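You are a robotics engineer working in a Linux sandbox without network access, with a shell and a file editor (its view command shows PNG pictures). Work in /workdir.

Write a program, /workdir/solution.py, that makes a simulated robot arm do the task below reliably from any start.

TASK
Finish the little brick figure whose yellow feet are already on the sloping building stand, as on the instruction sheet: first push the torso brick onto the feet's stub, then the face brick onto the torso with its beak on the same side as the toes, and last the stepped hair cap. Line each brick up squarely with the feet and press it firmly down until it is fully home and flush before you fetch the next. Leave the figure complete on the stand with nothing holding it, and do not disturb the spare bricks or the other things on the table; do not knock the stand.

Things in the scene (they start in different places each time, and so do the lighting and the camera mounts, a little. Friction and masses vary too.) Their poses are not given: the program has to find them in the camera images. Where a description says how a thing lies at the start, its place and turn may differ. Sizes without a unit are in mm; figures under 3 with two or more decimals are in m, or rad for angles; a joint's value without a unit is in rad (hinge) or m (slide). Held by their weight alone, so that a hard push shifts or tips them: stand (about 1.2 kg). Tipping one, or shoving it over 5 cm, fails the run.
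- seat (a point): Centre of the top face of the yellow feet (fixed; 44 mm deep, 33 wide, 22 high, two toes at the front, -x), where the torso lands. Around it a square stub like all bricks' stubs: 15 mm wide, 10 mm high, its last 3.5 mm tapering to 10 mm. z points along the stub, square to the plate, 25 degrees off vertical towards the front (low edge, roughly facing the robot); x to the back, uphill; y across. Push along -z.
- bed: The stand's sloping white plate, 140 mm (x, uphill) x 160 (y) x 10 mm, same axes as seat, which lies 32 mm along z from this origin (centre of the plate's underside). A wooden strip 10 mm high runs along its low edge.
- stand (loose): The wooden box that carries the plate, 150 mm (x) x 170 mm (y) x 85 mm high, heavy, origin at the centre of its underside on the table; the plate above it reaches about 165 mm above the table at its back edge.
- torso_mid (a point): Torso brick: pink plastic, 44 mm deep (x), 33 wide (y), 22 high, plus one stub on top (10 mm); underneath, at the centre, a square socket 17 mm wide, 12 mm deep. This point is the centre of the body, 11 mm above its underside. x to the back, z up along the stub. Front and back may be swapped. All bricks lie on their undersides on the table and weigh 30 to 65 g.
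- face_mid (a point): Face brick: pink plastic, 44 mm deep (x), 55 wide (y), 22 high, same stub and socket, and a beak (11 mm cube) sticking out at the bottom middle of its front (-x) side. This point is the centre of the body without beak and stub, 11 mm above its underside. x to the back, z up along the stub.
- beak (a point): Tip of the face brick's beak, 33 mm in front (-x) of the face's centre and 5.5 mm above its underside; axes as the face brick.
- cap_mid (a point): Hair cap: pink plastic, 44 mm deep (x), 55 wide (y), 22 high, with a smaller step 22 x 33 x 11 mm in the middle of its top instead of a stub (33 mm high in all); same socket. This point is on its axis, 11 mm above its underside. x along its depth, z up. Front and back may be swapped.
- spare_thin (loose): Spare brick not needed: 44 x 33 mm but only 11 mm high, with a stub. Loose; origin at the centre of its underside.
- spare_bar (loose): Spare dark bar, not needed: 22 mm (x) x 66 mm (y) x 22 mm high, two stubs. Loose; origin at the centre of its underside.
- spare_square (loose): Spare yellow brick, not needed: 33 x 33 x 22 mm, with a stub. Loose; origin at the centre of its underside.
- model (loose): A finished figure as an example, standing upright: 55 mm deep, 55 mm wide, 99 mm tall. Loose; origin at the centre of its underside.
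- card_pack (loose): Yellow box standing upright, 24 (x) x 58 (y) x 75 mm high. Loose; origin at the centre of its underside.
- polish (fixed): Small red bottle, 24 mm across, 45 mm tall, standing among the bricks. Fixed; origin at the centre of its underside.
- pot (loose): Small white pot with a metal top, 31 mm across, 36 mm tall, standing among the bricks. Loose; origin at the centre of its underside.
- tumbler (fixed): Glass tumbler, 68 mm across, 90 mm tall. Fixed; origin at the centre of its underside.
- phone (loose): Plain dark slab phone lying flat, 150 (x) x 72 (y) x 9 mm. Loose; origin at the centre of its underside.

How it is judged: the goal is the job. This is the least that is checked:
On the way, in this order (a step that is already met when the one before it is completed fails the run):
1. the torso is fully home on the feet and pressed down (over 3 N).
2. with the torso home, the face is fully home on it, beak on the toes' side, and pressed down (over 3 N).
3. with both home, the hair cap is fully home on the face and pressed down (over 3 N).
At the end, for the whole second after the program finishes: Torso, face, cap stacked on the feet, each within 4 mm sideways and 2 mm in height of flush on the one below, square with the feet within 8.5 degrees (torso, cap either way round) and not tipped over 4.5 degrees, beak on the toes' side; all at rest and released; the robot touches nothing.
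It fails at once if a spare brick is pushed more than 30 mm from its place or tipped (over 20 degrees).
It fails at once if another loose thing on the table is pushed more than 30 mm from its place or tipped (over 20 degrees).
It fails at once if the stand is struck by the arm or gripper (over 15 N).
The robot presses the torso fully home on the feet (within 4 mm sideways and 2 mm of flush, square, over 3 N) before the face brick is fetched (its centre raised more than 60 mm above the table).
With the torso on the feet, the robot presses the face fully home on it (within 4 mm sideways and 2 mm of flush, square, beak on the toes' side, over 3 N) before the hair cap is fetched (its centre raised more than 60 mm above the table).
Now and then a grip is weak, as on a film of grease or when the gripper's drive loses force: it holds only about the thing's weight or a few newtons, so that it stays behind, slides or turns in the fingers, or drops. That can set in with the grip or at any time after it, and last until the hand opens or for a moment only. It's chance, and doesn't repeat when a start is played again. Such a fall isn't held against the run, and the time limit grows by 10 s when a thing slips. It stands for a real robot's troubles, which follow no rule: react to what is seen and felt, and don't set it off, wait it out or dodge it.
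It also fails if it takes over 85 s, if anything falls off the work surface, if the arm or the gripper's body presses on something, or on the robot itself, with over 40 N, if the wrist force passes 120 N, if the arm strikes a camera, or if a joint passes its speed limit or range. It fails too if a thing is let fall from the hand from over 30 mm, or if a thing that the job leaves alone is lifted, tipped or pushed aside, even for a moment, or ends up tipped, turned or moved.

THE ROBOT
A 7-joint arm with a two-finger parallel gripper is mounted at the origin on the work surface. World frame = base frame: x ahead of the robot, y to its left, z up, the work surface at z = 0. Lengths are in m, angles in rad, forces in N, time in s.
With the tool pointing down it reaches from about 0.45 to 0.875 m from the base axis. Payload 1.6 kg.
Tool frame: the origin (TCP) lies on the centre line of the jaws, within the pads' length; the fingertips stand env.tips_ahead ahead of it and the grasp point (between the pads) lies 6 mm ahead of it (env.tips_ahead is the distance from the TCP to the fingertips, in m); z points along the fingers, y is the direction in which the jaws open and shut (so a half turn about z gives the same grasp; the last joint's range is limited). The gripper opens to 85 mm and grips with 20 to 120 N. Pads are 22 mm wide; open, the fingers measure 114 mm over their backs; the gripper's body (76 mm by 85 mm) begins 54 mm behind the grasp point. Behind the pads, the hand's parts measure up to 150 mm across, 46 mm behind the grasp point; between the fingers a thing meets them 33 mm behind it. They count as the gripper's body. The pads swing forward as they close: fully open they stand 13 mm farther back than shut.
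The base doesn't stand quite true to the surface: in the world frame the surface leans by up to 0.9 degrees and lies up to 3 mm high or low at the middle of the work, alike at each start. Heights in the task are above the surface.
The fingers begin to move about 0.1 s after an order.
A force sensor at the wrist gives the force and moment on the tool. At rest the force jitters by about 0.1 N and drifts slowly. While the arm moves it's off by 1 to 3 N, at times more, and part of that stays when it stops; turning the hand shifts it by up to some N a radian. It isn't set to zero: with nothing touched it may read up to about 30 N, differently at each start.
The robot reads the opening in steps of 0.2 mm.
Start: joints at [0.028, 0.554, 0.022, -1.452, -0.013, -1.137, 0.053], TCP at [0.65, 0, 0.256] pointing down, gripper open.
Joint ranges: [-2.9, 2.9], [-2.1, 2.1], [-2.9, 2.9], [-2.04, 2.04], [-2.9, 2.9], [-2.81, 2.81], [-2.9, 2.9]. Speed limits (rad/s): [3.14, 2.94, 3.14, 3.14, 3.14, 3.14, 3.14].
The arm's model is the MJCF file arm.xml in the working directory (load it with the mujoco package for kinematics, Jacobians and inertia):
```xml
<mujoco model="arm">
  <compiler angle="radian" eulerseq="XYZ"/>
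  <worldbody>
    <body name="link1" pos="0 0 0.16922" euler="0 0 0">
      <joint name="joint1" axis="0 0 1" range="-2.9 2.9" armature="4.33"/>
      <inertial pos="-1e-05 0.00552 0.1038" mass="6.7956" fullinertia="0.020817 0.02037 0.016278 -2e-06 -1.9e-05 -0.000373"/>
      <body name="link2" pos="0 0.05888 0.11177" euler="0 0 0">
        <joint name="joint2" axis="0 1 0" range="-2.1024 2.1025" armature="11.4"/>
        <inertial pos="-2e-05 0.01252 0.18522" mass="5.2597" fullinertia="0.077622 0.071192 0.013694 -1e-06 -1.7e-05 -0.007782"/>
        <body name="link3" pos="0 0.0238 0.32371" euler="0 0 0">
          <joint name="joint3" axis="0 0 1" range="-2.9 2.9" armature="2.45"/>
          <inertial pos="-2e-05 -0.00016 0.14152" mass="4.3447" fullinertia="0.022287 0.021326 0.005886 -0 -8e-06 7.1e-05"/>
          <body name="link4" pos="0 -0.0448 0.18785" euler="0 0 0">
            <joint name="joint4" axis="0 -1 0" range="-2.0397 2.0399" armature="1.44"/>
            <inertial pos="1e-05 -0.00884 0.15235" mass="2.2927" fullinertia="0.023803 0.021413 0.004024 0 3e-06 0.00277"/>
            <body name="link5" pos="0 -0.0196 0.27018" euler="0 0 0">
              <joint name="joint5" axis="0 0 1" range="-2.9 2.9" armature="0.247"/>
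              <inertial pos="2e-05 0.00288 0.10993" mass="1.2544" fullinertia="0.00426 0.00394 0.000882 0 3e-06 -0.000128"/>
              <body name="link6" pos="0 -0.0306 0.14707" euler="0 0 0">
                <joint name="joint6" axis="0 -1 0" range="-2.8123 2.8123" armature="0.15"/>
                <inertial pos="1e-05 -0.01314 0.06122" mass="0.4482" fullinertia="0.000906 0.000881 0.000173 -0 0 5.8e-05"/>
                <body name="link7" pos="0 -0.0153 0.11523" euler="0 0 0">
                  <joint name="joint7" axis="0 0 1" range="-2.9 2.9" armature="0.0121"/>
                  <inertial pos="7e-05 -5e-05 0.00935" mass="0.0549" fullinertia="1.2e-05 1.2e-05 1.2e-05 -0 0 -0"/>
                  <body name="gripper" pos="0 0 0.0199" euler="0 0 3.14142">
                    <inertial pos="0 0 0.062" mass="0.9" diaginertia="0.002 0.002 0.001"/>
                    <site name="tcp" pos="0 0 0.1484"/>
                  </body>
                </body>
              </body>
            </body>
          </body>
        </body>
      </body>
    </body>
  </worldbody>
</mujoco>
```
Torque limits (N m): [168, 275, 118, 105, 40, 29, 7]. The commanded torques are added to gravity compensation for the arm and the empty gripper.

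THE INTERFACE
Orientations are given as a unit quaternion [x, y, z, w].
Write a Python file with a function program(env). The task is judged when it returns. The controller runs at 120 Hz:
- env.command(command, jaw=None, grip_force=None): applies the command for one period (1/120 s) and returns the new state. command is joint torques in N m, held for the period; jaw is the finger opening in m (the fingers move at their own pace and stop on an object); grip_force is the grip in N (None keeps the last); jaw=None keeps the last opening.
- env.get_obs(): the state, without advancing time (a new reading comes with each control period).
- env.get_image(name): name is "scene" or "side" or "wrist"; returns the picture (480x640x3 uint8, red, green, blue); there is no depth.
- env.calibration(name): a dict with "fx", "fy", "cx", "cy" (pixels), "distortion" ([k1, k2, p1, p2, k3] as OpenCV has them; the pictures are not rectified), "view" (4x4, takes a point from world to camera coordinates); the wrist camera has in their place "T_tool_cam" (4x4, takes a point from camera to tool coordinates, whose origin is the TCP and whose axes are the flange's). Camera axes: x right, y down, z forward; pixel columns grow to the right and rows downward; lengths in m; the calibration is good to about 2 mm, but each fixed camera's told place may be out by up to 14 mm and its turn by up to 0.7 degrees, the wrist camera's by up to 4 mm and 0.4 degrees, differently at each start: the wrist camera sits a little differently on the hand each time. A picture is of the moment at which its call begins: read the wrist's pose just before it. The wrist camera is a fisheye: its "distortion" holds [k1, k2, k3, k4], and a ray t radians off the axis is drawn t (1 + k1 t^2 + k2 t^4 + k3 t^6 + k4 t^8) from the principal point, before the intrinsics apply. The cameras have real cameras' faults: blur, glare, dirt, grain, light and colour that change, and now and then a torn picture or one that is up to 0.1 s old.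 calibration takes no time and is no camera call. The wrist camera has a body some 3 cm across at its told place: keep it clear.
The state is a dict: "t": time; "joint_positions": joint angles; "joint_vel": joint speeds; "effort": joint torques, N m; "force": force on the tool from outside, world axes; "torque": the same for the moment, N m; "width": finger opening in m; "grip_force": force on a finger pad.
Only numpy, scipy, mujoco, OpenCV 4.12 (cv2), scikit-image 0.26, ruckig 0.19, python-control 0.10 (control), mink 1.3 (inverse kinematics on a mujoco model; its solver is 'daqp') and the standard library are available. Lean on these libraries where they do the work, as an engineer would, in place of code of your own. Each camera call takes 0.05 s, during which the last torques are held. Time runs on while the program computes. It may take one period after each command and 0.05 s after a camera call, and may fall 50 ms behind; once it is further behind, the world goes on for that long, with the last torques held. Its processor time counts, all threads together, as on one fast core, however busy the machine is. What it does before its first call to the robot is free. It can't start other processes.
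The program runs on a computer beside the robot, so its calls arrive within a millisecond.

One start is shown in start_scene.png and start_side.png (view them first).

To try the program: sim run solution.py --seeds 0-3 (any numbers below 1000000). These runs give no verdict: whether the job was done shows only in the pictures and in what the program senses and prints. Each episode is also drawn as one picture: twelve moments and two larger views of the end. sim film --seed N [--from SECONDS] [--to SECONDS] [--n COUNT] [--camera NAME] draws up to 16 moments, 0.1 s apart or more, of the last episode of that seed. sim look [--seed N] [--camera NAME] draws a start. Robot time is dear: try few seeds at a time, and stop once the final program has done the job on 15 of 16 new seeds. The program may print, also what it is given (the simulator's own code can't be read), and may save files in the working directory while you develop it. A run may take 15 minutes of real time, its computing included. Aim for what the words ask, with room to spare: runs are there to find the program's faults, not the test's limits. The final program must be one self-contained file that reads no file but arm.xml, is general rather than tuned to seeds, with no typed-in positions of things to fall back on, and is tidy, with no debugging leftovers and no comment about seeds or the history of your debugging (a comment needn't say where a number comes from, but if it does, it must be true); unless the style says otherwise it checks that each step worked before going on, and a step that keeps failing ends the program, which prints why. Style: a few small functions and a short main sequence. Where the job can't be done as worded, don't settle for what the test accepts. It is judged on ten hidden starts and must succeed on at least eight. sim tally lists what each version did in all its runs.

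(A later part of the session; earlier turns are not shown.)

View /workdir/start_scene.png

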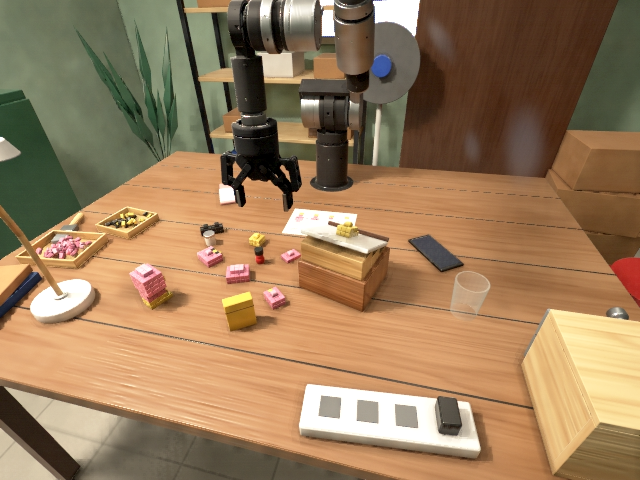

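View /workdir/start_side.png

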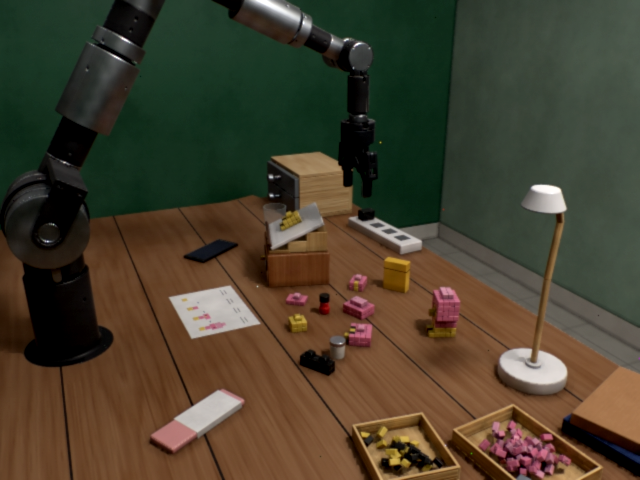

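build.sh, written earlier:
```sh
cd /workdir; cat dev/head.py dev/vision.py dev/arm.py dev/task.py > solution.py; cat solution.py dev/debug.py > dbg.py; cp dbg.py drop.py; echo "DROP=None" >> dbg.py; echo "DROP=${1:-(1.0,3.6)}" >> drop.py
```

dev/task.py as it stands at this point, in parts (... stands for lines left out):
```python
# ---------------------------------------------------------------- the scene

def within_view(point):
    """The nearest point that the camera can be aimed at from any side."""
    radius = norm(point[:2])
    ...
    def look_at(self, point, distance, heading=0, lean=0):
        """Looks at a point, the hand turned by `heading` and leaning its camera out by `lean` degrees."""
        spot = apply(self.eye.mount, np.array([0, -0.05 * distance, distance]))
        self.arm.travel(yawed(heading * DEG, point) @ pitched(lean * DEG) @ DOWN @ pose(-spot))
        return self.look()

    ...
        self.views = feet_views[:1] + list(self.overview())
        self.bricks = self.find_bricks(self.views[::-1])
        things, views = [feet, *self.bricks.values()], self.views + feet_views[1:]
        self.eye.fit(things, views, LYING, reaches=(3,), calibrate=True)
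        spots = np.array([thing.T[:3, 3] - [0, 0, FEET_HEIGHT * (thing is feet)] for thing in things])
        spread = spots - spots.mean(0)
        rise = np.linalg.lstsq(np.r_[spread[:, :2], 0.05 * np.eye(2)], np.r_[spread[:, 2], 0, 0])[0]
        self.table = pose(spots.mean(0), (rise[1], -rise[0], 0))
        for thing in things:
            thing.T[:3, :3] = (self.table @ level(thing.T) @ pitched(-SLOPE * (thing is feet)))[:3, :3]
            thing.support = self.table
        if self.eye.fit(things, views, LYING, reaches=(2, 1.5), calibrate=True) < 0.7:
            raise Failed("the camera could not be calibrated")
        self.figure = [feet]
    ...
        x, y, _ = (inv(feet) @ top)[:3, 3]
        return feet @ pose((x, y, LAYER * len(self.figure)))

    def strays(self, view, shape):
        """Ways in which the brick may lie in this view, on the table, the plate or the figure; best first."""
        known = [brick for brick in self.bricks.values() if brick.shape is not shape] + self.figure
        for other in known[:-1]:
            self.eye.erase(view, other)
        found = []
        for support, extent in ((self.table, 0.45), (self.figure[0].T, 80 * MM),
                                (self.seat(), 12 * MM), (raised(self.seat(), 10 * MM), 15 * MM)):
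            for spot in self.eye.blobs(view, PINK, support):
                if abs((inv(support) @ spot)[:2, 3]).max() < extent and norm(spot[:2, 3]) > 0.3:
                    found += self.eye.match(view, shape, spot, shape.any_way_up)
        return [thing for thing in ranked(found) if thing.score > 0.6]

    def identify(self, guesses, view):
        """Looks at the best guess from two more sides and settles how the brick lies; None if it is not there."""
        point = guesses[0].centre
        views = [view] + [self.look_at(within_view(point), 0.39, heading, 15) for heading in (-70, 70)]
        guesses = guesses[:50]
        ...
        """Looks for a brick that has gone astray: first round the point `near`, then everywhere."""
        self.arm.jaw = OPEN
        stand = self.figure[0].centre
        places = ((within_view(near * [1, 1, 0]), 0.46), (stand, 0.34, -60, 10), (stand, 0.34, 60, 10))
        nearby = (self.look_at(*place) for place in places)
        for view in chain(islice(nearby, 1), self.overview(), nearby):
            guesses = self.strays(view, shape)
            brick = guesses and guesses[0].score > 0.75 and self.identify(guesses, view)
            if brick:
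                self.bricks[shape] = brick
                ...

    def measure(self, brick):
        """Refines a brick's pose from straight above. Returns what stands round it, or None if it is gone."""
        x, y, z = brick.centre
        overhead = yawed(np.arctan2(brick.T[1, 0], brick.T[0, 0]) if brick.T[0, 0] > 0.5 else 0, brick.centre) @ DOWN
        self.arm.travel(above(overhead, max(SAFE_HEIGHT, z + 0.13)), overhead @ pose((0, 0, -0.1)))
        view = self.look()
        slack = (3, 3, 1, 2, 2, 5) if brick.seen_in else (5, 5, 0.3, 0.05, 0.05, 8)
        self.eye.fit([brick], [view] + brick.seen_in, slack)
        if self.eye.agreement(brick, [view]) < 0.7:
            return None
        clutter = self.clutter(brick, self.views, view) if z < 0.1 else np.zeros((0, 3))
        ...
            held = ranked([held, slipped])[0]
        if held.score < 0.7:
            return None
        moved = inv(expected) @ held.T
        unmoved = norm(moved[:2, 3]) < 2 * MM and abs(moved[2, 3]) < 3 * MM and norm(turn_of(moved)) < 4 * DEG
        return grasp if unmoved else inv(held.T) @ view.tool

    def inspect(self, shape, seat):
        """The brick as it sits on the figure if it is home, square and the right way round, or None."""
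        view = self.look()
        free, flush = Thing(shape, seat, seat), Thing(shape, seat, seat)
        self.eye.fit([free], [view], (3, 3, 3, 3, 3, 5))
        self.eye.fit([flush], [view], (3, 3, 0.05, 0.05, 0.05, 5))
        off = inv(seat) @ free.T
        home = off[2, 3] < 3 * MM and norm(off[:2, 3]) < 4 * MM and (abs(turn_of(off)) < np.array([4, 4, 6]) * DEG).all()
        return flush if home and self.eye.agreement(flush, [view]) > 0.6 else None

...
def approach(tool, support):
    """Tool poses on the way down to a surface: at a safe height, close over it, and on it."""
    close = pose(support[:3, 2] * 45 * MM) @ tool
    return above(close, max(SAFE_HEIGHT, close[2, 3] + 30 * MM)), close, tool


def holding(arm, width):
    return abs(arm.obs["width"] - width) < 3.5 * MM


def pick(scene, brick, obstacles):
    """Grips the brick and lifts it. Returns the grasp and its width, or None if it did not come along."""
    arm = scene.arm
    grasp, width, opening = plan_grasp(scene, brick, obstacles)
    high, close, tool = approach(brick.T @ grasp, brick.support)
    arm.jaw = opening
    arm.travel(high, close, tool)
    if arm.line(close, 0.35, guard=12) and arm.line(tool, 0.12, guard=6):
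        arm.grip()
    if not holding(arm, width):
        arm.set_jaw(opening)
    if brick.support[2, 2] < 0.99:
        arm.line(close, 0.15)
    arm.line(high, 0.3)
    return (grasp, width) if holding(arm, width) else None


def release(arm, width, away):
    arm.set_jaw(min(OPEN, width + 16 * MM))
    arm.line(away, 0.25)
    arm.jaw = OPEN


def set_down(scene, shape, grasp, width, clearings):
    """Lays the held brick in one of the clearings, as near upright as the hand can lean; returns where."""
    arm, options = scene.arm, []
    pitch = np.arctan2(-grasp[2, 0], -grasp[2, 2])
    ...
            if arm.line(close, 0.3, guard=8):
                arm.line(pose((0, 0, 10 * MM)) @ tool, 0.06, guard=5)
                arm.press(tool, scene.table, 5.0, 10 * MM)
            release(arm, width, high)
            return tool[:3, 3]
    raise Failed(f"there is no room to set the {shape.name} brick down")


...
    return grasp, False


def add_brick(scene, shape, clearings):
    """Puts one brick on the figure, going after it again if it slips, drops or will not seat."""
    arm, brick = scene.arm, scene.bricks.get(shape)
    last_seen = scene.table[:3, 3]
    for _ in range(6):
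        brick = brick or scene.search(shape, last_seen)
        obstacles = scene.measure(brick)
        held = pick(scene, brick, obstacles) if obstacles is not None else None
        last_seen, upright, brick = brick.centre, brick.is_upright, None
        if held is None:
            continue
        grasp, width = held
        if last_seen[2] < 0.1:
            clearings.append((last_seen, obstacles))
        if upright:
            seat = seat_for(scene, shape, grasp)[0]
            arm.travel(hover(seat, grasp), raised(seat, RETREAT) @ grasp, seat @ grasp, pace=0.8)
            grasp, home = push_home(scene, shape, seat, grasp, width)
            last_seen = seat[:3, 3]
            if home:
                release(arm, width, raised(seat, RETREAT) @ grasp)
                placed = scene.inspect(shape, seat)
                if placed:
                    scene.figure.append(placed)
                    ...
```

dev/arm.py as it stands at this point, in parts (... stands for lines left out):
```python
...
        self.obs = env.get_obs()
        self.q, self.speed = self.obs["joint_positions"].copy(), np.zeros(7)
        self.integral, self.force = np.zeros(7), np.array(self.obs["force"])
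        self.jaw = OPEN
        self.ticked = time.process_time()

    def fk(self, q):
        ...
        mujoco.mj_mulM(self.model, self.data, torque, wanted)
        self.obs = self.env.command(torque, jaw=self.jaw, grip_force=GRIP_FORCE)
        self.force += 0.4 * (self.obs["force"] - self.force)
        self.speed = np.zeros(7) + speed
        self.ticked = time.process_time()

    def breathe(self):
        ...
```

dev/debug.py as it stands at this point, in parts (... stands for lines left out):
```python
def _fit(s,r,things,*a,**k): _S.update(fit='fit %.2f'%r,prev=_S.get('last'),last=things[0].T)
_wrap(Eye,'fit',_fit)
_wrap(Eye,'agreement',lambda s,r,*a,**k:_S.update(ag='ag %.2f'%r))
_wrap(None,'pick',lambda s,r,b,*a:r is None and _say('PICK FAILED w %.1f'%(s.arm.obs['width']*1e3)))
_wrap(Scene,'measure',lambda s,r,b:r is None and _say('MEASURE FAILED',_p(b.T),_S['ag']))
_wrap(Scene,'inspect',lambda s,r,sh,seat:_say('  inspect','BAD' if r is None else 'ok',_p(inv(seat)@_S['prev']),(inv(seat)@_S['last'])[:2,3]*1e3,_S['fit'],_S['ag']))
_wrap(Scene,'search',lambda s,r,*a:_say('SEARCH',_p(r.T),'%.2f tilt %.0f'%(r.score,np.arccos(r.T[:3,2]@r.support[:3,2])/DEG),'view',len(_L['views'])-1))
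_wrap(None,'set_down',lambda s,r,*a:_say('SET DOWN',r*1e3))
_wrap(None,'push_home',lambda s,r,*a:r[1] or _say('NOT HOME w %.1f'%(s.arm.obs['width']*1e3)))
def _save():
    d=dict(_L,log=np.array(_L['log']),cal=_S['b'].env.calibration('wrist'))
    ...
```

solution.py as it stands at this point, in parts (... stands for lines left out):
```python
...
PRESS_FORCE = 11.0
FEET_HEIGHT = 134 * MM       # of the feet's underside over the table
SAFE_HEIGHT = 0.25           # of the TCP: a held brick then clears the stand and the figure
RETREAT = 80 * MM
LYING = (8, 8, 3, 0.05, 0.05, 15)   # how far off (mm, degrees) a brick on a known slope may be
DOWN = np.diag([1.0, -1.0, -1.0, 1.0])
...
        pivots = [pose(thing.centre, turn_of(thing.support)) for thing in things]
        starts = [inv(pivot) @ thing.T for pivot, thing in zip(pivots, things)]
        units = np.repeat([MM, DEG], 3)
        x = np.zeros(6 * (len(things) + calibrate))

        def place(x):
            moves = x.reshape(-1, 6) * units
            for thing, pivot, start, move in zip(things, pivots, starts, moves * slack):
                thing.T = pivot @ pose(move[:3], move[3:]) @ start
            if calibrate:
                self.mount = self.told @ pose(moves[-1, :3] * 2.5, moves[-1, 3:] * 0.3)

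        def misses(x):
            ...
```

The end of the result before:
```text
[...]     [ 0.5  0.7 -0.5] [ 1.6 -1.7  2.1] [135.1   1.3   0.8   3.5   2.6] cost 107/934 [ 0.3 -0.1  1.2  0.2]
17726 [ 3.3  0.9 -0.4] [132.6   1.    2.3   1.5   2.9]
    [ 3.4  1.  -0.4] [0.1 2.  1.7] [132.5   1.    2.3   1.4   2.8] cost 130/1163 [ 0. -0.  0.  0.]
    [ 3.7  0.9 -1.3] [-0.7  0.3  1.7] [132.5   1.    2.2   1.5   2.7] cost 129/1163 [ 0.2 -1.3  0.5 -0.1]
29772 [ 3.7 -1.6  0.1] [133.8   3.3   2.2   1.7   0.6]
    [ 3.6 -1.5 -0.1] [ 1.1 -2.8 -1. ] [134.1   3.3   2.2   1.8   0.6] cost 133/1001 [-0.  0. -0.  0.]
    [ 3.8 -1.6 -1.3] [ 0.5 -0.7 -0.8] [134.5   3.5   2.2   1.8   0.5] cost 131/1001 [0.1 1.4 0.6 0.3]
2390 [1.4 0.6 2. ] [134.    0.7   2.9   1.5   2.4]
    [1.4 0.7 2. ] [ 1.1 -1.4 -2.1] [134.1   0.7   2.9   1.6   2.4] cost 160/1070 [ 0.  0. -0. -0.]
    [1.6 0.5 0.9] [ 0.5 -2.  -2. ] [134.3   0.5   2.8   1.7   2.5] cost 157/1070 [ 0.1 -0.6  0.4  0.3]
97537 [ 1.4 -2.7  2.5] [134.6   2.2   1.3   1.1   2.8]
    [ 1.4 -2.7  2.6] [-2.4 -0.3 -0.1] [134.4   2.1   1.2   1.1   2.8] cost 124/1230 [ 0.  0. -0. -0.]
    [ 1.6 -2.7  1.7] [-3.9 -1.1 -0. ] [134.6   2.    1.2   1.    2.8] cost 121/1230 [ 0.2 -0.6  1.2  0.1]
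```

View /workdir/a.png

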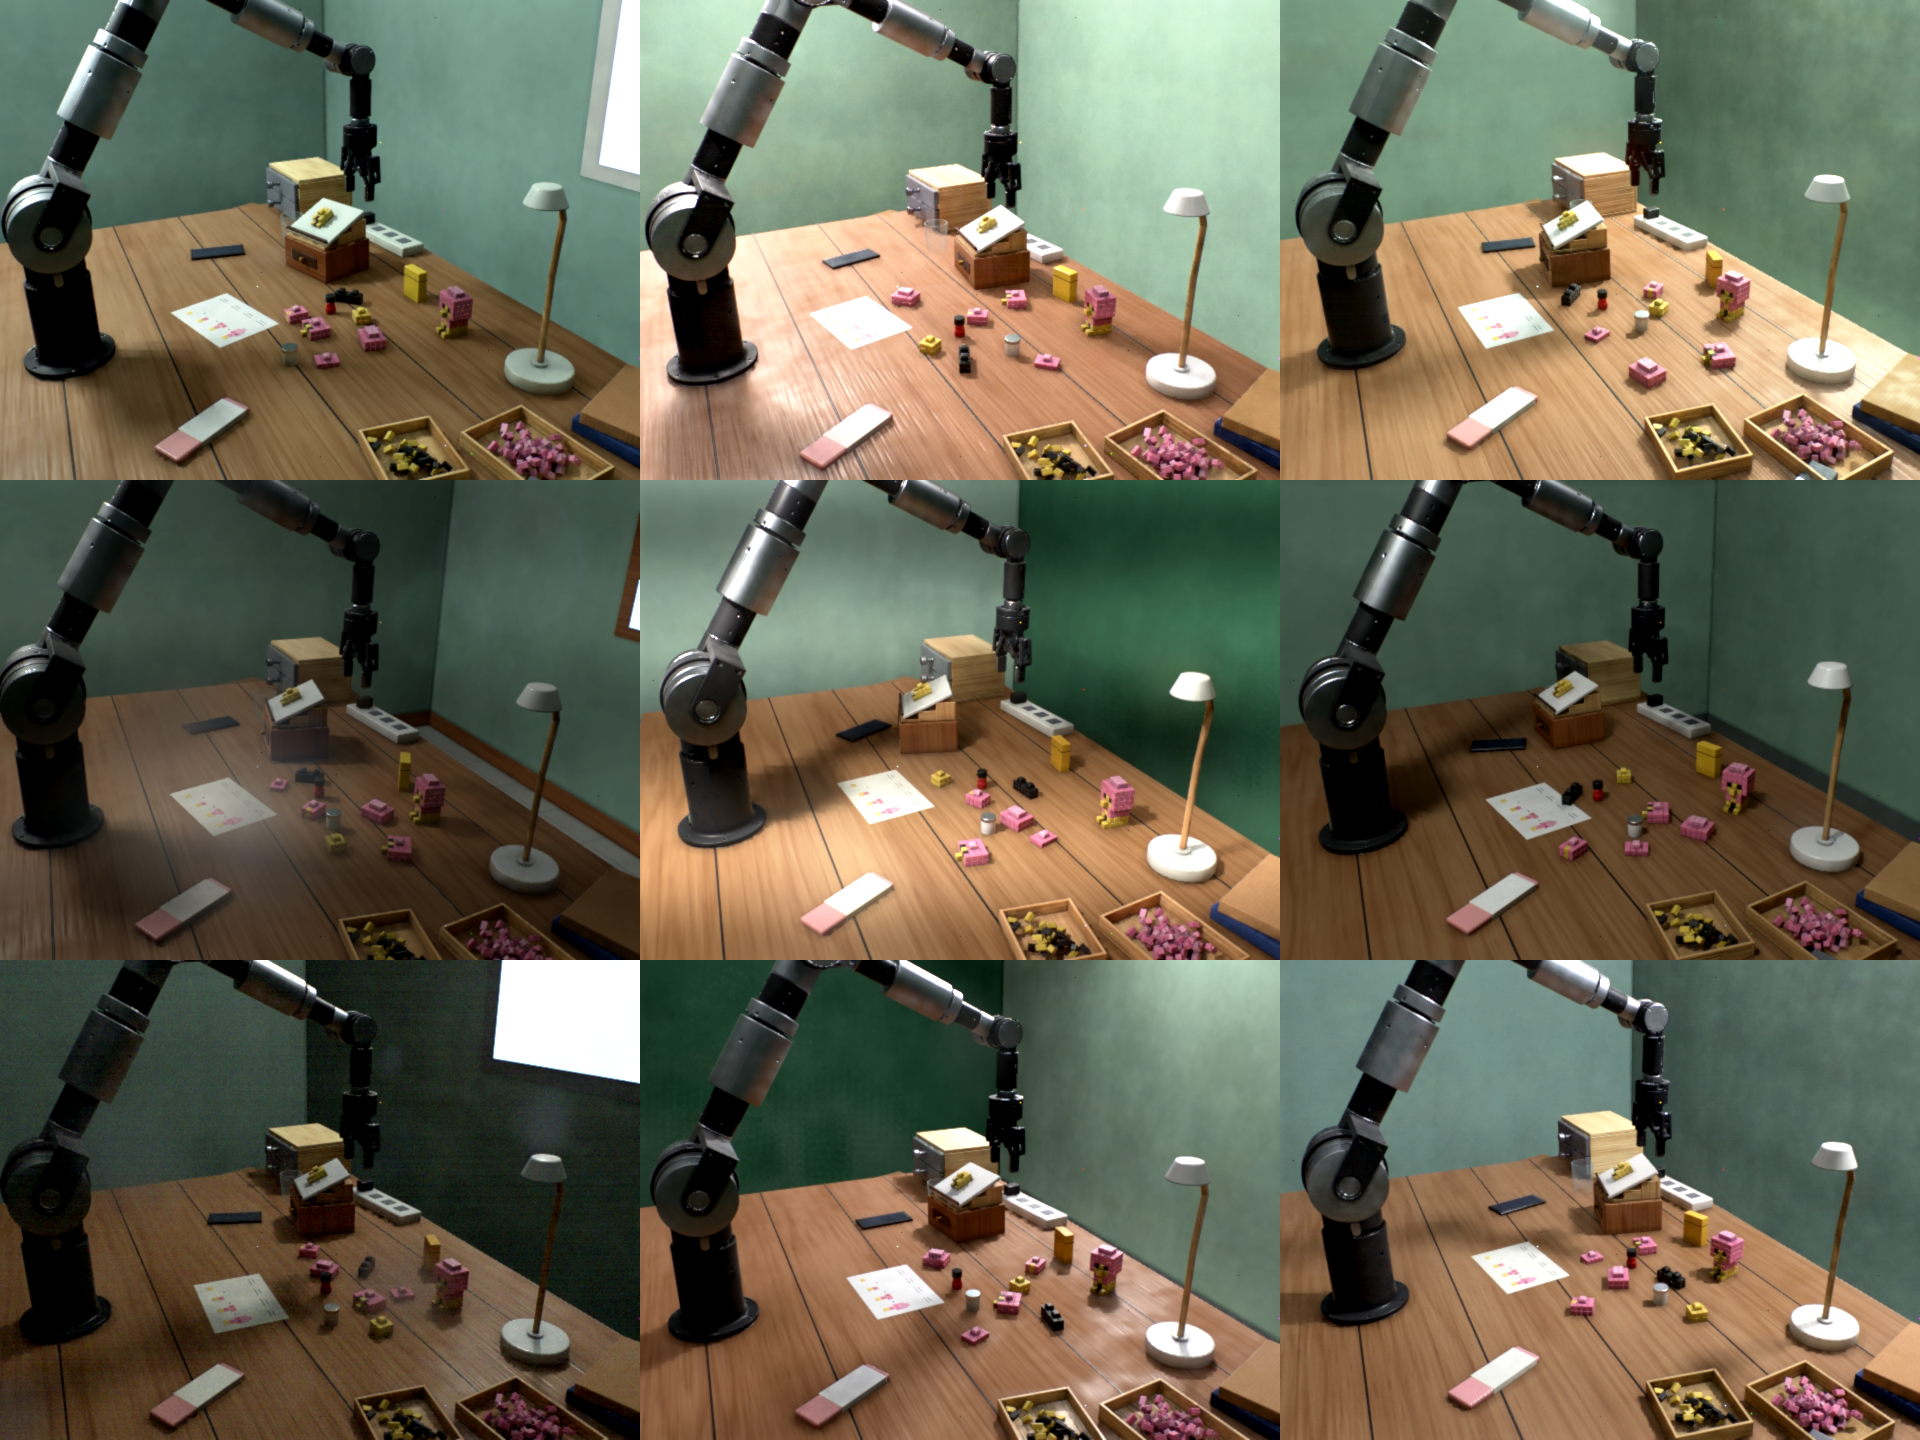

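```bash
cd /workdir; python - <<'E'
exec(open('/workdir/dev/ed.py').read())
sub('head','134 * MM ','133 * MM ')
sub('head','RETREAT = 80','WORK_RADIUS = 0.81           # the raised hand stays inside this, clear of the desk\'s furniture\nRETREAT = 80')
sub('vision','''        x = np.zeros(6 * (len(things) + calibrate))
''','''        mount_units, offset = units * np.repeat([2.5, 0.3], 3), inv(self.told) @ self.mount
        x = np.zeros(6 * len(things))
        if calibrate:
            x = np.r_[x, np.r_[offset[:3, 3], turn_of(offset)] / mount_units]
''')
sub('vision','''            moves = x.reshape(-1, 6) * units
            for thing, pivot, start, move in zip(things, pivots, starts, moves * slack):''','''            for thing, pivot, start, move in zip(things, pivots, starts, x.reshape(-1, 6) * units * slack):''')
sub('vision','pose(moves[-1, :3] * 2.5, moves[-1, 3:] * 0.3)','pose(*np.split(x[-6:] * mount_units, 2))')
func('task','within_view','''def reined(tool):
    """The tool pose, drawn towards the base if the hand or its camera would pass the working radius."""
    outline = apply(tool, np.array([[90, 11, -118], [0, 75, -40], [0, -75, -40], [-40, 0, -150]]) * MM)
    excess = max(0, norm(outline[:, :2], axis=1).max() - WORK_RADIUS)
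    return pose(-excess * np.r_[tool[:2, 3], 0] / norm(tool[:2, 3])) @ tool


def off_base(point):
    """The point, moved out from the base if the camera could not be aimed at it from every side."""
    return np.r_[point[:2] * max(1, 0.5 / norm(point[:2])), point[2]]
''')
sub('task','self.arm.travel(yawed(heading * DEG, point) @ pitched(lean * DEG) @ DOWN @ pose(-spot))','self.arm.travel(reined(yawed(heading * DEG, point) @ pitched(lean * DEG) @ DOWN @ pose(-spot)))')
sub('task','self.arm.travel(above(overhead, max(SAFE_HEIGHT, z + 0.13)),','self.arm.travel(reined(above(overhead, max(SAFE_HEIGHT, z + 0.13))),')
sub('task','return above(close, max(SAFE_HEIGHT, close[2, 3] + 30 * MM)),','return reined(above(close, max(SAFE_HEIGHT, close[2, 3] + 30 * MM))),')
sub('task','x, y, z = brick.centre\n','z = brick.centre[2]\n')
sub('task','''        self.eye.fit(things, views, LYING, reaches=(3,), calibrate=True)
        spots = np.array([thing.T[:3, 3] - [0, 0, FEET_HEIGHT * (thing is feet)] for thing in things])
''','''        if not self.bricks:
            raise Failed("no bricks are to be seen")
        self.eye.fit(things, views, LYING, reaches=(4, 2), calibrate=True)
        spots = np.array([brick.T[:3, 3] for brick in self.bricks.values()])
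''')
sub('task','reaches=(2, 1.5), calibrate','reaches=(1.5,), calibrate')
method('task','strays','''    def strays(self, view, shape):
        """Ways in which the brick may lie in this view, on the table, the plate or the figure; best first."""
        for other in self.figure + [brick for brick in self.bricks.values() if brick.shape is not shape]:
            self.eye.erase(view, other)
        found = []
        for support, extent in ((self.table, 0.45), (self.figure[0].T, 80 * MM)):
            for spot in self.eye.blobs(view, PINK, support):
                if abs((inv(support) @ spot)[:2, 3]).max() < extent and norm(spot[:2, 3]) > 0.3:
                    found += self.eye.match(view, shape, spot, shape.any_way_up)
        for height, heading in product((0, 10 * MM), (0, np.pi)):
            perch = raised(self.seat(), height)
            found.append(Thing(shape, perch @ yawed(heading), perch))
            found[-1].score = self.eye.agreement(found[-1], [view])
        return [thing for thing in ranked(found) if thing.score > 0.55]
''')
method('task','identify','''    def identify(self, shape, point):
        """Looks at a point from the side away from the figure and settles how the brick lies there, if it does."""
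        x, y, _ = point - self.figure[-1].centre
        away = np.clip(np.arctan2(y, x) / DEG, -75, 75)
        views = [self.look_at(off_base(point), 0.39, away + turn, lean) for turn, lean in ((-55, 15), (0, -5), (55, 15))]
        guesses = [guess for view in views
                   for guess in [guess for guess in self.strays(view, shape) if norm(guess.centre - point) < 45 * MM][:20]]
        for guess in guesses:
            guess.score = self.eye.agreement(guess, views)
        guesses = ranked(guesses)[:6]
        for guess in guesses:
            self.eye.fit([guess], views, (4, 4, 0.5, 0.5, 0.5, 10), reaches=(4, 2))
            guess.score, guess.seen_in = self.eye.agreement(guess, views) + 0.015 * guess.is_upright, views
        return next((guess for guess in ranked(guesses) if guess.score > 0.7), None)
''')
sub('task','''            brick = guesses and guesses[0].score > 0.75 and self.identify(guesses, view)''','''            brick = guesses and guesses[0].score > 0.72 and self.identify(shape, guesses[0].centre)''')
sub('task','within_view(near * [1, 1, 0]), 0.46)','off_base(near * [1, 1, 0]), 0.48)')
sub('task','''        if self.eye.agreement(brick, [view]) < 0.7:''','''        for placed in self.figure:
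            self.eye.erase(view, placed)
        if self.eye.agreement(brick, [view] + brick.seen_in) < 0.7:''')
sub('task','''        moved = inv(expected) @ held.T
        unmoved = norm(moved[:2, 3]) < 2 * MM and abs(moved[2, 3]) < 3 * MM and norm(turn_of(moved)) < 4 * DEG
''','''        shift, sight = held.centre - raised(expected, CUBE)[:3, 3], held.centre - self.eye.camera(view)[:3, 3]
        across = norm(np.cross(shift, sight)) / norm(sight)
        unmoved = across < 1.5 * MM and norm(shift) < 4 * MM and norm(turn_of(inv(expected) @ held.T)) < 4.5 * DEG
''')
sub('task','off[2, 3] < 3 * MM and norm(off[:2, 3]) < 4 * MM and (abs(turn_of(off)) < np.array([4, 4, 6]) * DEG).all()','off[2, 3] < 3 * MM and norm(off[:2, 3]) < 4 * MM and abs(turn_of(off)).max() < 5 * DEG')
sub('arm','''        self.speed = np.zeros(7) + speed
''','''        if self.carrying():
            self.last_carried = q.copy()
        self.speed = np.zeros(7) + speed
''')
sub('arm','''        self.jaw = OPEN
''','''        self.jaw, self.last_carried = OPEN, self.q
''')
sub('arm','''    def tips(''','''    def carrying(self):
        return self.jaw == 0 and self.obs["width"] > 5 * MM

    def holds(self, width):
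        return self.jaw == 0 and abs(self.obs["width"] - width) < 3.5 * MM

    def grip_on(self, width):
        """Grips, and lets go again unless the jaws stop at this width."""
        opening = self.jaw
        self.grip()
        if not self.holds(width):
            self.set_jaw(opening)
        return self.holds(width)

    def tips(''')
s=open('/workdir/dev/arm.py').read()
m=re.search(r'    def grip_on.*?\n\n',s,re.S); s=s.replace(m.group(0),''); open('/workdir/dev/arm.py','w').write(s)
method('arm','grip','''    def grip(self, width):
        """Shuts the jaws, backing off as the pads swing forward; lets go again unless they stop at `width`."""
        start, rest, back = self.fk(self.q), self.force.copy(), 0.0
        opening, self.jaw = self.jaw, 0.0
        for _ in range(round(0.55 / DT)):
            push = -start[:3, 2] @ (self.force - rest)
            back += np.clip(1.5 * (push - 2), 0, 20) * MM * DT
            self.follow(raised(start, -back), smooth=False)
        if not self.holds(width):
            self.set_jaw(opening)
        return self.holds(width)
''')
s=open('/workdir/dev/task.py').read(); s=s.replace('''def holding(arm, width):
    return abs(arm.obs["width"] - width) < 3.5 * MM


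''',''); open('/workdir/dev/task.py','w').write(s)
func('task','pick','''def pick(scene, brick, obstacles):
    """Grips the brick and lifts it. Returns the grasp and its width."""
    arm = scene.arm
    grasp, width, opening = plan_grasp(scene, brick, obstacles)
    high, close, tool = approach(brick.T @ grasp, brick.support)
    arm.jaw = opening
    arm.travel(high, close, tool)
    if arm.line(close, 0.35, guard=12) and arm.line(tool, 0.12, guard=6):
        arm.grip(width)
    if norm((high - close)[:2, 3]) + norm((close - tool)[:2, 3]) > 5 * MM:
        arm.line(close, 0.15)
    arm.line(high, 0.3)
    return grasp, width
''')
sub('task','''            release(arm, width, high)
            return tool[:3, 3]
''','''            release(arm, width, close)
            arm.line(high, 0.35)
            return
''')
sub('task','as the hand can lean; returns where.','as the hand can lean.')
sub('task','''    arm.line(away, 0.25)
    arm.jaw = OPEN
''','''    arm.line(away, 0.25)
''')
func('task','push_home','''def press_home(arm, aim, grasp, planned, width):
    """Presses the brick onto the stub, taking a fresh grip if it slides. Returns the grasp and whether it is home."""
    for _ in range(3):
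        height, firm = arm.press(aim @ grasp, aim, PRESS_FORCE, 3.5 * MM)
        if firm or not arm.holds(width):
            return grasp, height < 3.5 * MM and arm.holds(width)
        arm.set_jaw(width + 12 * MM)
        grasp = planned
        if not (arm.line(aim @ grasp, 0.05, guard=6) and arm.grip(width)):
            break
    return grasp, False


def place(scene, shape, planned, width):
    """Carries the brick to the figure and seats it. Returns the grasp, and the brick if it is seen to be home."""
    arm, grasp = scene.arm, planned
    seat = seat_for(scene, shape, grasp)[0]
    arm.travel(hover(seat, grasp), raised(seat, RETREAT) @ grasp, seat @ grasp, pace=0.8)
    for nudge in (0, -2.5 * MM, 2.5 * MM):
        seen = scene.in_hand(shape, grasp) if arm.holds(width) else None
        if seen is None:
            break
        grasp, aim = seen, seat @ pose((nudge, 0, 0))
        if lowest_fingertip(arm, grasp, width) < 0 or -grasp[2, 2] < np.cos(42 * DEG) or not arm.reaches(aim @ grasp):
            break
        if arm.line(raised(aim, 16 * MM) @ grasp, 0.12, guard=6):
            grasp, home = press_home(arm, aim, grasp, planned, width)
            if home:
                release(arm, width, raised(seat, RETREAT) @ grasp)
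                return grasp, scene.inspect(shape, seat)
        arm.line(raised(aim, 35 * MM) @ grasp, 0.1)
        arm.line(hover(seat, grasp), 0.15)
    arm.line(pose((0, 0, 50 * MM)) @ arm.tool(), 0.2)
    return grasp, None
''')
sub('task','''or None."""
        view = self.look()
        free,''','''or None."""
        self.arm.jaw = OPEN
        view = self.look()
        free,''')
func('task','add_brick','''def add_brick(scene, shape, clearings):
    """Puts one brick on the figure, going after it again if it slips, drops or will not seat."""
    arm, brick, last_seen = scene.arm, scene.bricks.get(shape), scene.table[:3, 3]
    for _ in range(6):
        brick = brick or scene.search(shape, last_seen)
        obstacles = scene.measure(brick)
        if obstacles is not None:
            if brick.centre[2] < 0.1:
                clearings.append((brick.centre, obstacles))
            grasp, width = pick(scene, brick, obstacles)
            if brick.is_upright and arm.holds(width):
                grasp, placed = place(scene, shape, grasp, width)
                if placed:
                    scene.figure.append(placed)
                    del scene.bricks[shape]
                    return
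            if arm.carrying():
                set_down(scene, shape, grasp, width, clearings)
        last_seen = brick.centre if arm.last_carried is None else arm.fk(arm.last_carried)[:3, 3]
        brick = None
    raise Failed(f"the {shape.name} brick could not be put on the figure")
''')
sub('task','''        obstacles = scene.measure(brick)
''','''        arm.last_carried = None
        obstacles = scene.measure(brick)
''')
sub('arm','OPEN, self.q\n','OPEN, None\n')
sub('debug',"r is None and _say('PICK FAILED","s.arm.holds(r[1]) or _say('PICK FAILED")
sub('debug',"_say('SET DOWN',r*1e3)","_say('SET DOWN')")
sub('debug',"'push_home'","'place'")
E
sh dev/build.sh; sim run dbg.py --seeds 4,12-16
```

```text
seed 4: ran (45.88 s, 0.05 s of it while the program computed)
  peaks (forces smoothed over 0.04 s; joint_speed as a share of its limit): {'wrist_N': 12.34, 'joint_speed': 0.61}
  printed:
     10.6 fit 0.81 mount [ 0. -0.  0.] feet [678.3 210.5 132.8] -14 lean [-0.2 -0.4] ['thin 0.92', 'cap 0.91', 'face 0.86', 'tors 0.76']
     12.4 plan torso [ 394.2 -270.9    0.9] fit 1.00 ag 0.88 k0 p15 open 49 room 42.9
     18.6   in hand MOVED [-3.6 -0.5 -5.3] r[ 0.6  2.3 -0.1] [-3.6 -0.5 -5.3] r[ 0.6  2.3 -0.1] fit 0.93 ag 0.95
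     21.5   press h -0.8 True side [ 0.2 -0. ]
     22.9   inspect ok [-0.   0.3  0.1] r[ 1.7  0.3 -0. ] [ 0.1 -0.3] fit 1.00 ag 0.81
     24.7 plan face [ 464.9 -177.8    1.2] fit 1.00 ag 0.89 k0 p-0 open 71 room 38.0
     30.0   in hand MOVED [ 0.  -0.9 -3.3] r[0.2 0.8 0.2] [ 0.  -0.9 -3.3] r[0.2 0.8 0.2] fit 0.85 ag 0.93
     32.5   press h 0.4 True side [ 0. -0.]
     33.9   inspect ok [-0.4  0.1  0.7] r[0.6 0.9 0.3] [-0.3 -0.1] fit 1.00 ag 0.89
     35.5 plan cap [618.7  19.3   1.7] fit 1.00 ag 0.94 k180 p-0 open 71 room 1000.0
     41.0   in hand same [-0.1  1.1 -1.4] r[-0.1 -1.   0.4] fit 0.83 ag 0.99
     43.2   press h 2.3 True side [-0.1 -0. ]
     44.6   inspect ok [1.  0.9 0.9] r[-0.4 -0.6  0.3] [1. 1.] fit 0.98 ag 0.88
    The figure is complete.
    data/r56542.pkl
seed 12: stopped at 105.01 s: out of time (105.01 s, 0.15 s of it while the program computed)
  peaks (forces smoothed over 0.04 s; joint_speed as a share of its limit): {'wrist_N': 10.79, 'joint_speed': 0.61}
  printed:
     20.9 fit 0.90 mount [0. 0. 0.] feet [637.6 139.2 132.9] -11 lean [ 0.4 -0.5] ['cap 0.95', 'thin 0.95', 'tors 0.90', 'face 0.84']
     22.4 plan torso [699.8 -70.3   5.9] fit 1.00 ag 0.89 k0 p-0 open 49 room 23.4
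     27.6   in hand same [-0.4 -0.7 -0.1] r[ 0.1  1.5 -0. ] fit 0.93 ag 0.96
     29.4   press h 7.4 True side [0.  0.1]
     31.0   in hand MOVED [-0.8 -0.6  7.2] r[ 0.2  1.  -0.1] [-0.8 -0.6  7.2] r[ 0.2  1.  -0.1] fit 0.97 ag 0.97
     31.5 NOT HOME w 31.9
     36.4   press h -2.8 True side [0.1 0.2]
     37.9 SET DOWN
     46.1 SEARCH [700.6 -69.1   5. ] r[ 1.5 -0.7 -0.4] 0.90 tilt 1 view 18
     47.6 plan torso [700.5 -68.9   5.3] fit 0.95 ag 0.88 k0 p-0 open 49 room 34.8
     52.9   in hand same [-1.  -0.7 -1.8] r[ 0.1  2.6 -0. ] fit 1.00 ag 0.94
     53.4 GUARD [609.4 144.1 195.2] r[173.  -16.3  39.2]
     54.9   in hand same [-1.  -0.7 -1.9] r[ 0.1  2.3 -0. ] fit 0.97 ag 0.94
     55.4 GUARD [607.3 144.4 194.2] r[173.  -16.4  39.2]
     56.9   in hand same [-0.8 -0.7 -1.7] r[ 0.1  2.3 -0. ] fit 1.00 ag 0.93
     57.4 GUARD [611.6 143.6 196.2] r[173.  -16.3  39.2]
     58.9 NOT HOME w 31.3
     63.2   press h 2.0 True side [0.1 0.1]
     64.7 SET DOWN
     72.9 SEARCH [699.8 -69.8   5. ] r[ 1.6 -0.6 -0.2] 0.90 tilt 1 view 26
     74.4 plan torso [699.8 -69.6   5.2] fit 0.95 ag 0.88 k0 p-0 open 49 room 34.4
     79.6   in hand same [-1.  -0.5 -0.1] r[-0.1  2.3 -0.4] fit 0.97 ag 0.93
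     81.0   press h 14.1 True side [0.2 0.2]
     82.5   in hand same [-0.9 -0.5  0.1] r[-0.2  2.3 -0.4] fit 0.97 ag 0.95
    data/r89262.pkl
     83.9   press h 14.1 True side [0.1 0.5]
     85.4   in hand same [-0.8 -0.5 -0. ] r[-0.2  2.1 -0.4] fit 0.97 ag 0.94
     86.8   press h 13.9 True side [0.2 0.2]
     88.3 NOT HOME w 31.6
     92.9   press h 0.2 True side [0.1 0. ]
     94.4 SET DOWN
    102.3 SEARCH [700.1 -69.8   4.9] r[ 1.4 -0.6 -0.1] 0.90 tilt 1 view 34
    103.8 plan torso [700.1 -69.7   5.3] fit 0.94 ag 0.88 k0 p-0 open 49 room 34.9
seed 13: ran (81.78 s, 0.15 s of it while the program computed)
  peaks (forces smoothed over 0.04 s; joint_speed as a share of its limit): {'wrist_N': 13.04, 'joint_speed': 0.61}
  printed:
     11.0 fit 0.76 mount [0. 0. 0.] feet [638.3 191.1 133. ] -8 lean [-0.6  0.5] ['cap 0.89', 'face 0.88', 'thin 0.86', 'tors 0.82']
     12.7 plan torso [ 553.1 -251.1    3.4] fit 1.00 ag 0.93 k0 p-0 open 49 room 10.9
     18.9   in hand MOVED [-4.6 -2.4 -0.2] r[-0.   1.7 -0.1] [-4.6 -2.4 -0.2] r[-0.   1.7 -0.1] fit 0.96 ag 0.93
     21.9   press h -2.0 True side [0.2 0. ]
     23.3   inspect BAD [-1.  -0.8  4. ] r[-0.3  0.6 -0.3] [-2.2 -0.5] fit 0.91 ag 0.93
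     23.3 NOT HOME w 85.0
     32.4 SEARCH [624.5 194.4 159.1] r[ -2.5 -24.1  -8.4] 0.80 tilt 1 view 12
     34.2 plan torso [624.7 193.3 158.4] fit 0.83 ag 0.76 k0 p-0 open 49 room 18.7
     39.1   in hand MOVED [ 0.1 -2.2 -4.6] r[-0.2  0.4 -0.3] [ 0.1 -2.2 -4.6] r[-0.2  0.4 -0.3] fit 0.90 ag 0.91
     41.1   press h 3.5 True side [ 0.1 -1.4]
     42.7   in hand same [ 0.2 -0.1  0.6] r[-0.2  0.2 -0.1] fit 0.97 ag 0.93
     44.8   press h 3.5 True side [ 0.8 -1.4]
     46.4   in hand same [ 0.1 -0.1  0.3] r[-0.2  0.  -0.1] fit 0.90 ag 0.92
     48.7   press h 2.9 True side [-0.7 -0.8]
     50.1   inspect BAD [ 0.7 -2.8  3.4] r[-0.2  1.   0.3] [ 0.  -2.6] fit 0.93 ag 0.92
     50.1 NOT HOME w 85.0
    Stopped: the torso brick is nowhere to be seen.
    data/r4096.pkl
seed 14: ran (101.82 s, 0.1 s of it while the program computed)
  peaks (forces smoothed over 0.04 s; joint_speed as a share of its limit): {'wrist_N': 12.49, 'joint_speed': 0.61}
  printed:
     11.1 fit 0.78 mount [0. 0. 0.] feet [620.5 163.8 132.9] 12 lean [ 0.5 -0.7] ['cap 0.92', 'thin 0.89', 'tors 0.87', 'face 0.75']
     12.7 plan torso [ 565.5 -138.6    6.9] fit 1.00 ag 0.88 k0 p15 open 49 room 8.0
     18.2   in hand MOVED [-2.8 -1.8 -4.2] r[ 0.   2.3 -0.2] [-2.8 -1.8 -4.2] r[ 0.   2.3 -0.2] fit 0.97 ag 0.96
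     20.7   press h 2.5 True side [0.3 0.2]
     22.1   inspect ok [0.6 0.7 1.6] r[ 0.8  2.  -0.3] [0.4 0.5] fit 0.85 ag 0.78
     24.1 plan face [ 358.  -336.5    0.9] fit 0.99 ag 0.86 k0 p15 open 71 room 1000.0
     30.5   in hand MOVED [-1.8 -1.8 -3.2] r[ 0.3  1.9 -0.1] [-1.8 -1.8 -3.2] r[ 0.3  1.9 -0.1] fit 0.82 ag 0.95
     32.8   press h 3.0 True side [0.2 0.2]
     34.2   inspect ok [-0.7  0.5  2.7] r[ 0.3  2.3 -0. ] [-1.2  0.6] fit 0.73 ag 0.78
     35.9 plan cap [ 446.2 -122.9    4. ] fit 0.99 ag 0.91 k0 p15 open 71 room 44.8
     41.9   in hand MOVED [-1.5 -1.9 -1.4] r[0.1 2.4 0. ] [-1.5 -1.9 -1.4] r[0.1 2.4 0. ] fit 0.88 ag 0.95
     44.1   press h 3.8 True side [0.1 0.1]
     45.9   in hand same [-0.1  0.  -0. ] r[-0.   0.2 -0. ] fit 0.85 ag 0.95
     48.2   press h 3.9 True side [0.6 0.1]
     49.9   in hand same [-0.1 -0.   0.1] r[-0.1  0.4 -0. ] fit 0.90 ag 0.95
     52.1   press h 3.9 True side [0.1 0.2]
     53.9 NOT HOME w 53.4
     58.8   press h 1.3 True side [0.2 0.1]
     60.3 SET DOWN
     68.6 SEARCH [ 360.2 -333.6    5.2] r[ 0.3 -0.2  0.4] 0.94 tilt 1 view 19
     70.2 plan cap [ 360.1 -334.6    6.3] fit 0.71 ag 0.93 k0 p15 open 71 room 90.2
     76.3   in hand MOVED [-2.1 -1.9 -5.6] r[ 0.   1.1 -0.2] [-2.1 -1.9 -5.6] r[ 0.   1.1 -0.2] fit 0.79 ag 0.96
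     79.0   press h -3.6 SLID side [ 0.  -0.1]
     80.9   press h 0.4 True side [ 0.2 -0. ]
     82.3   inspect BAD [ 0.5 -1.8  3.6] r[-0.   1.2  0.4] [-1.  -1.6] fit 0.61 ag 0.96
     82.3 NOT HOME w 85.0
    data/r67598.pkl
     90.0 SEARCH [588.4 159.4 194.5] r[  2.9 -25.5  12. ] 0.83 tilt 0 view 26
     92.0 plan cap [592.6 157.2 200. ] fit 0.80 ag 0.89 k0 p-0 open 71 room 20.8
     96.9   in hand MOVED [-4.4 -1.9 -4.5] r[-0.1  1.  -0.1] [-4.4 -1.9 -4.5] r[-0.1  1.  -0.1] fit 0.94 ag 0.95
     99.1   press h 2.7 True side [ 0.3 -0. ]
    100.5   inspect ok [ 0.6 -0.2  2.9] r[-0.3  0.8  0.6] [-0.1  0.1] fit 0.88 ag 0.84
    The figure is complete.
    data/r67598.pkl
seed 15: ran (16.41 s)
  peaks (forces smoothed over 0.04 s; joint_speed as a share of its limit): {'wrist_N': 1.83, 'joint_speed': 0.61}
  printed:
    Stopped: the feet are not to be seen.
    data/r78496.pkl
seed 16: ran (13.29 s)
  peaks (forces smoothed over 0.04 s; joint_speed as a share of its limit): {'wrist_N': 1.66, 'joint_speed': 0.61}
  printed:
    Stopped: the feet are not to be seen.
    data/r99869.pkl
seed 4 drawn, picture: /workdir/pics/film_24_4.png
seed 12 drawn, picture: /workdir/pics/film_24_12.png
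seed 13 drawn, picture: /workdir/pics/film_24_13.png
seed 14 drawn, picture: /workdir/pics/film_24_14.png
seed 15 drawn, picture: /workdir/pics/film_24_15.png
seed 16 drawn, picture: /workdir/pics/film_24_16.png
6 run
```

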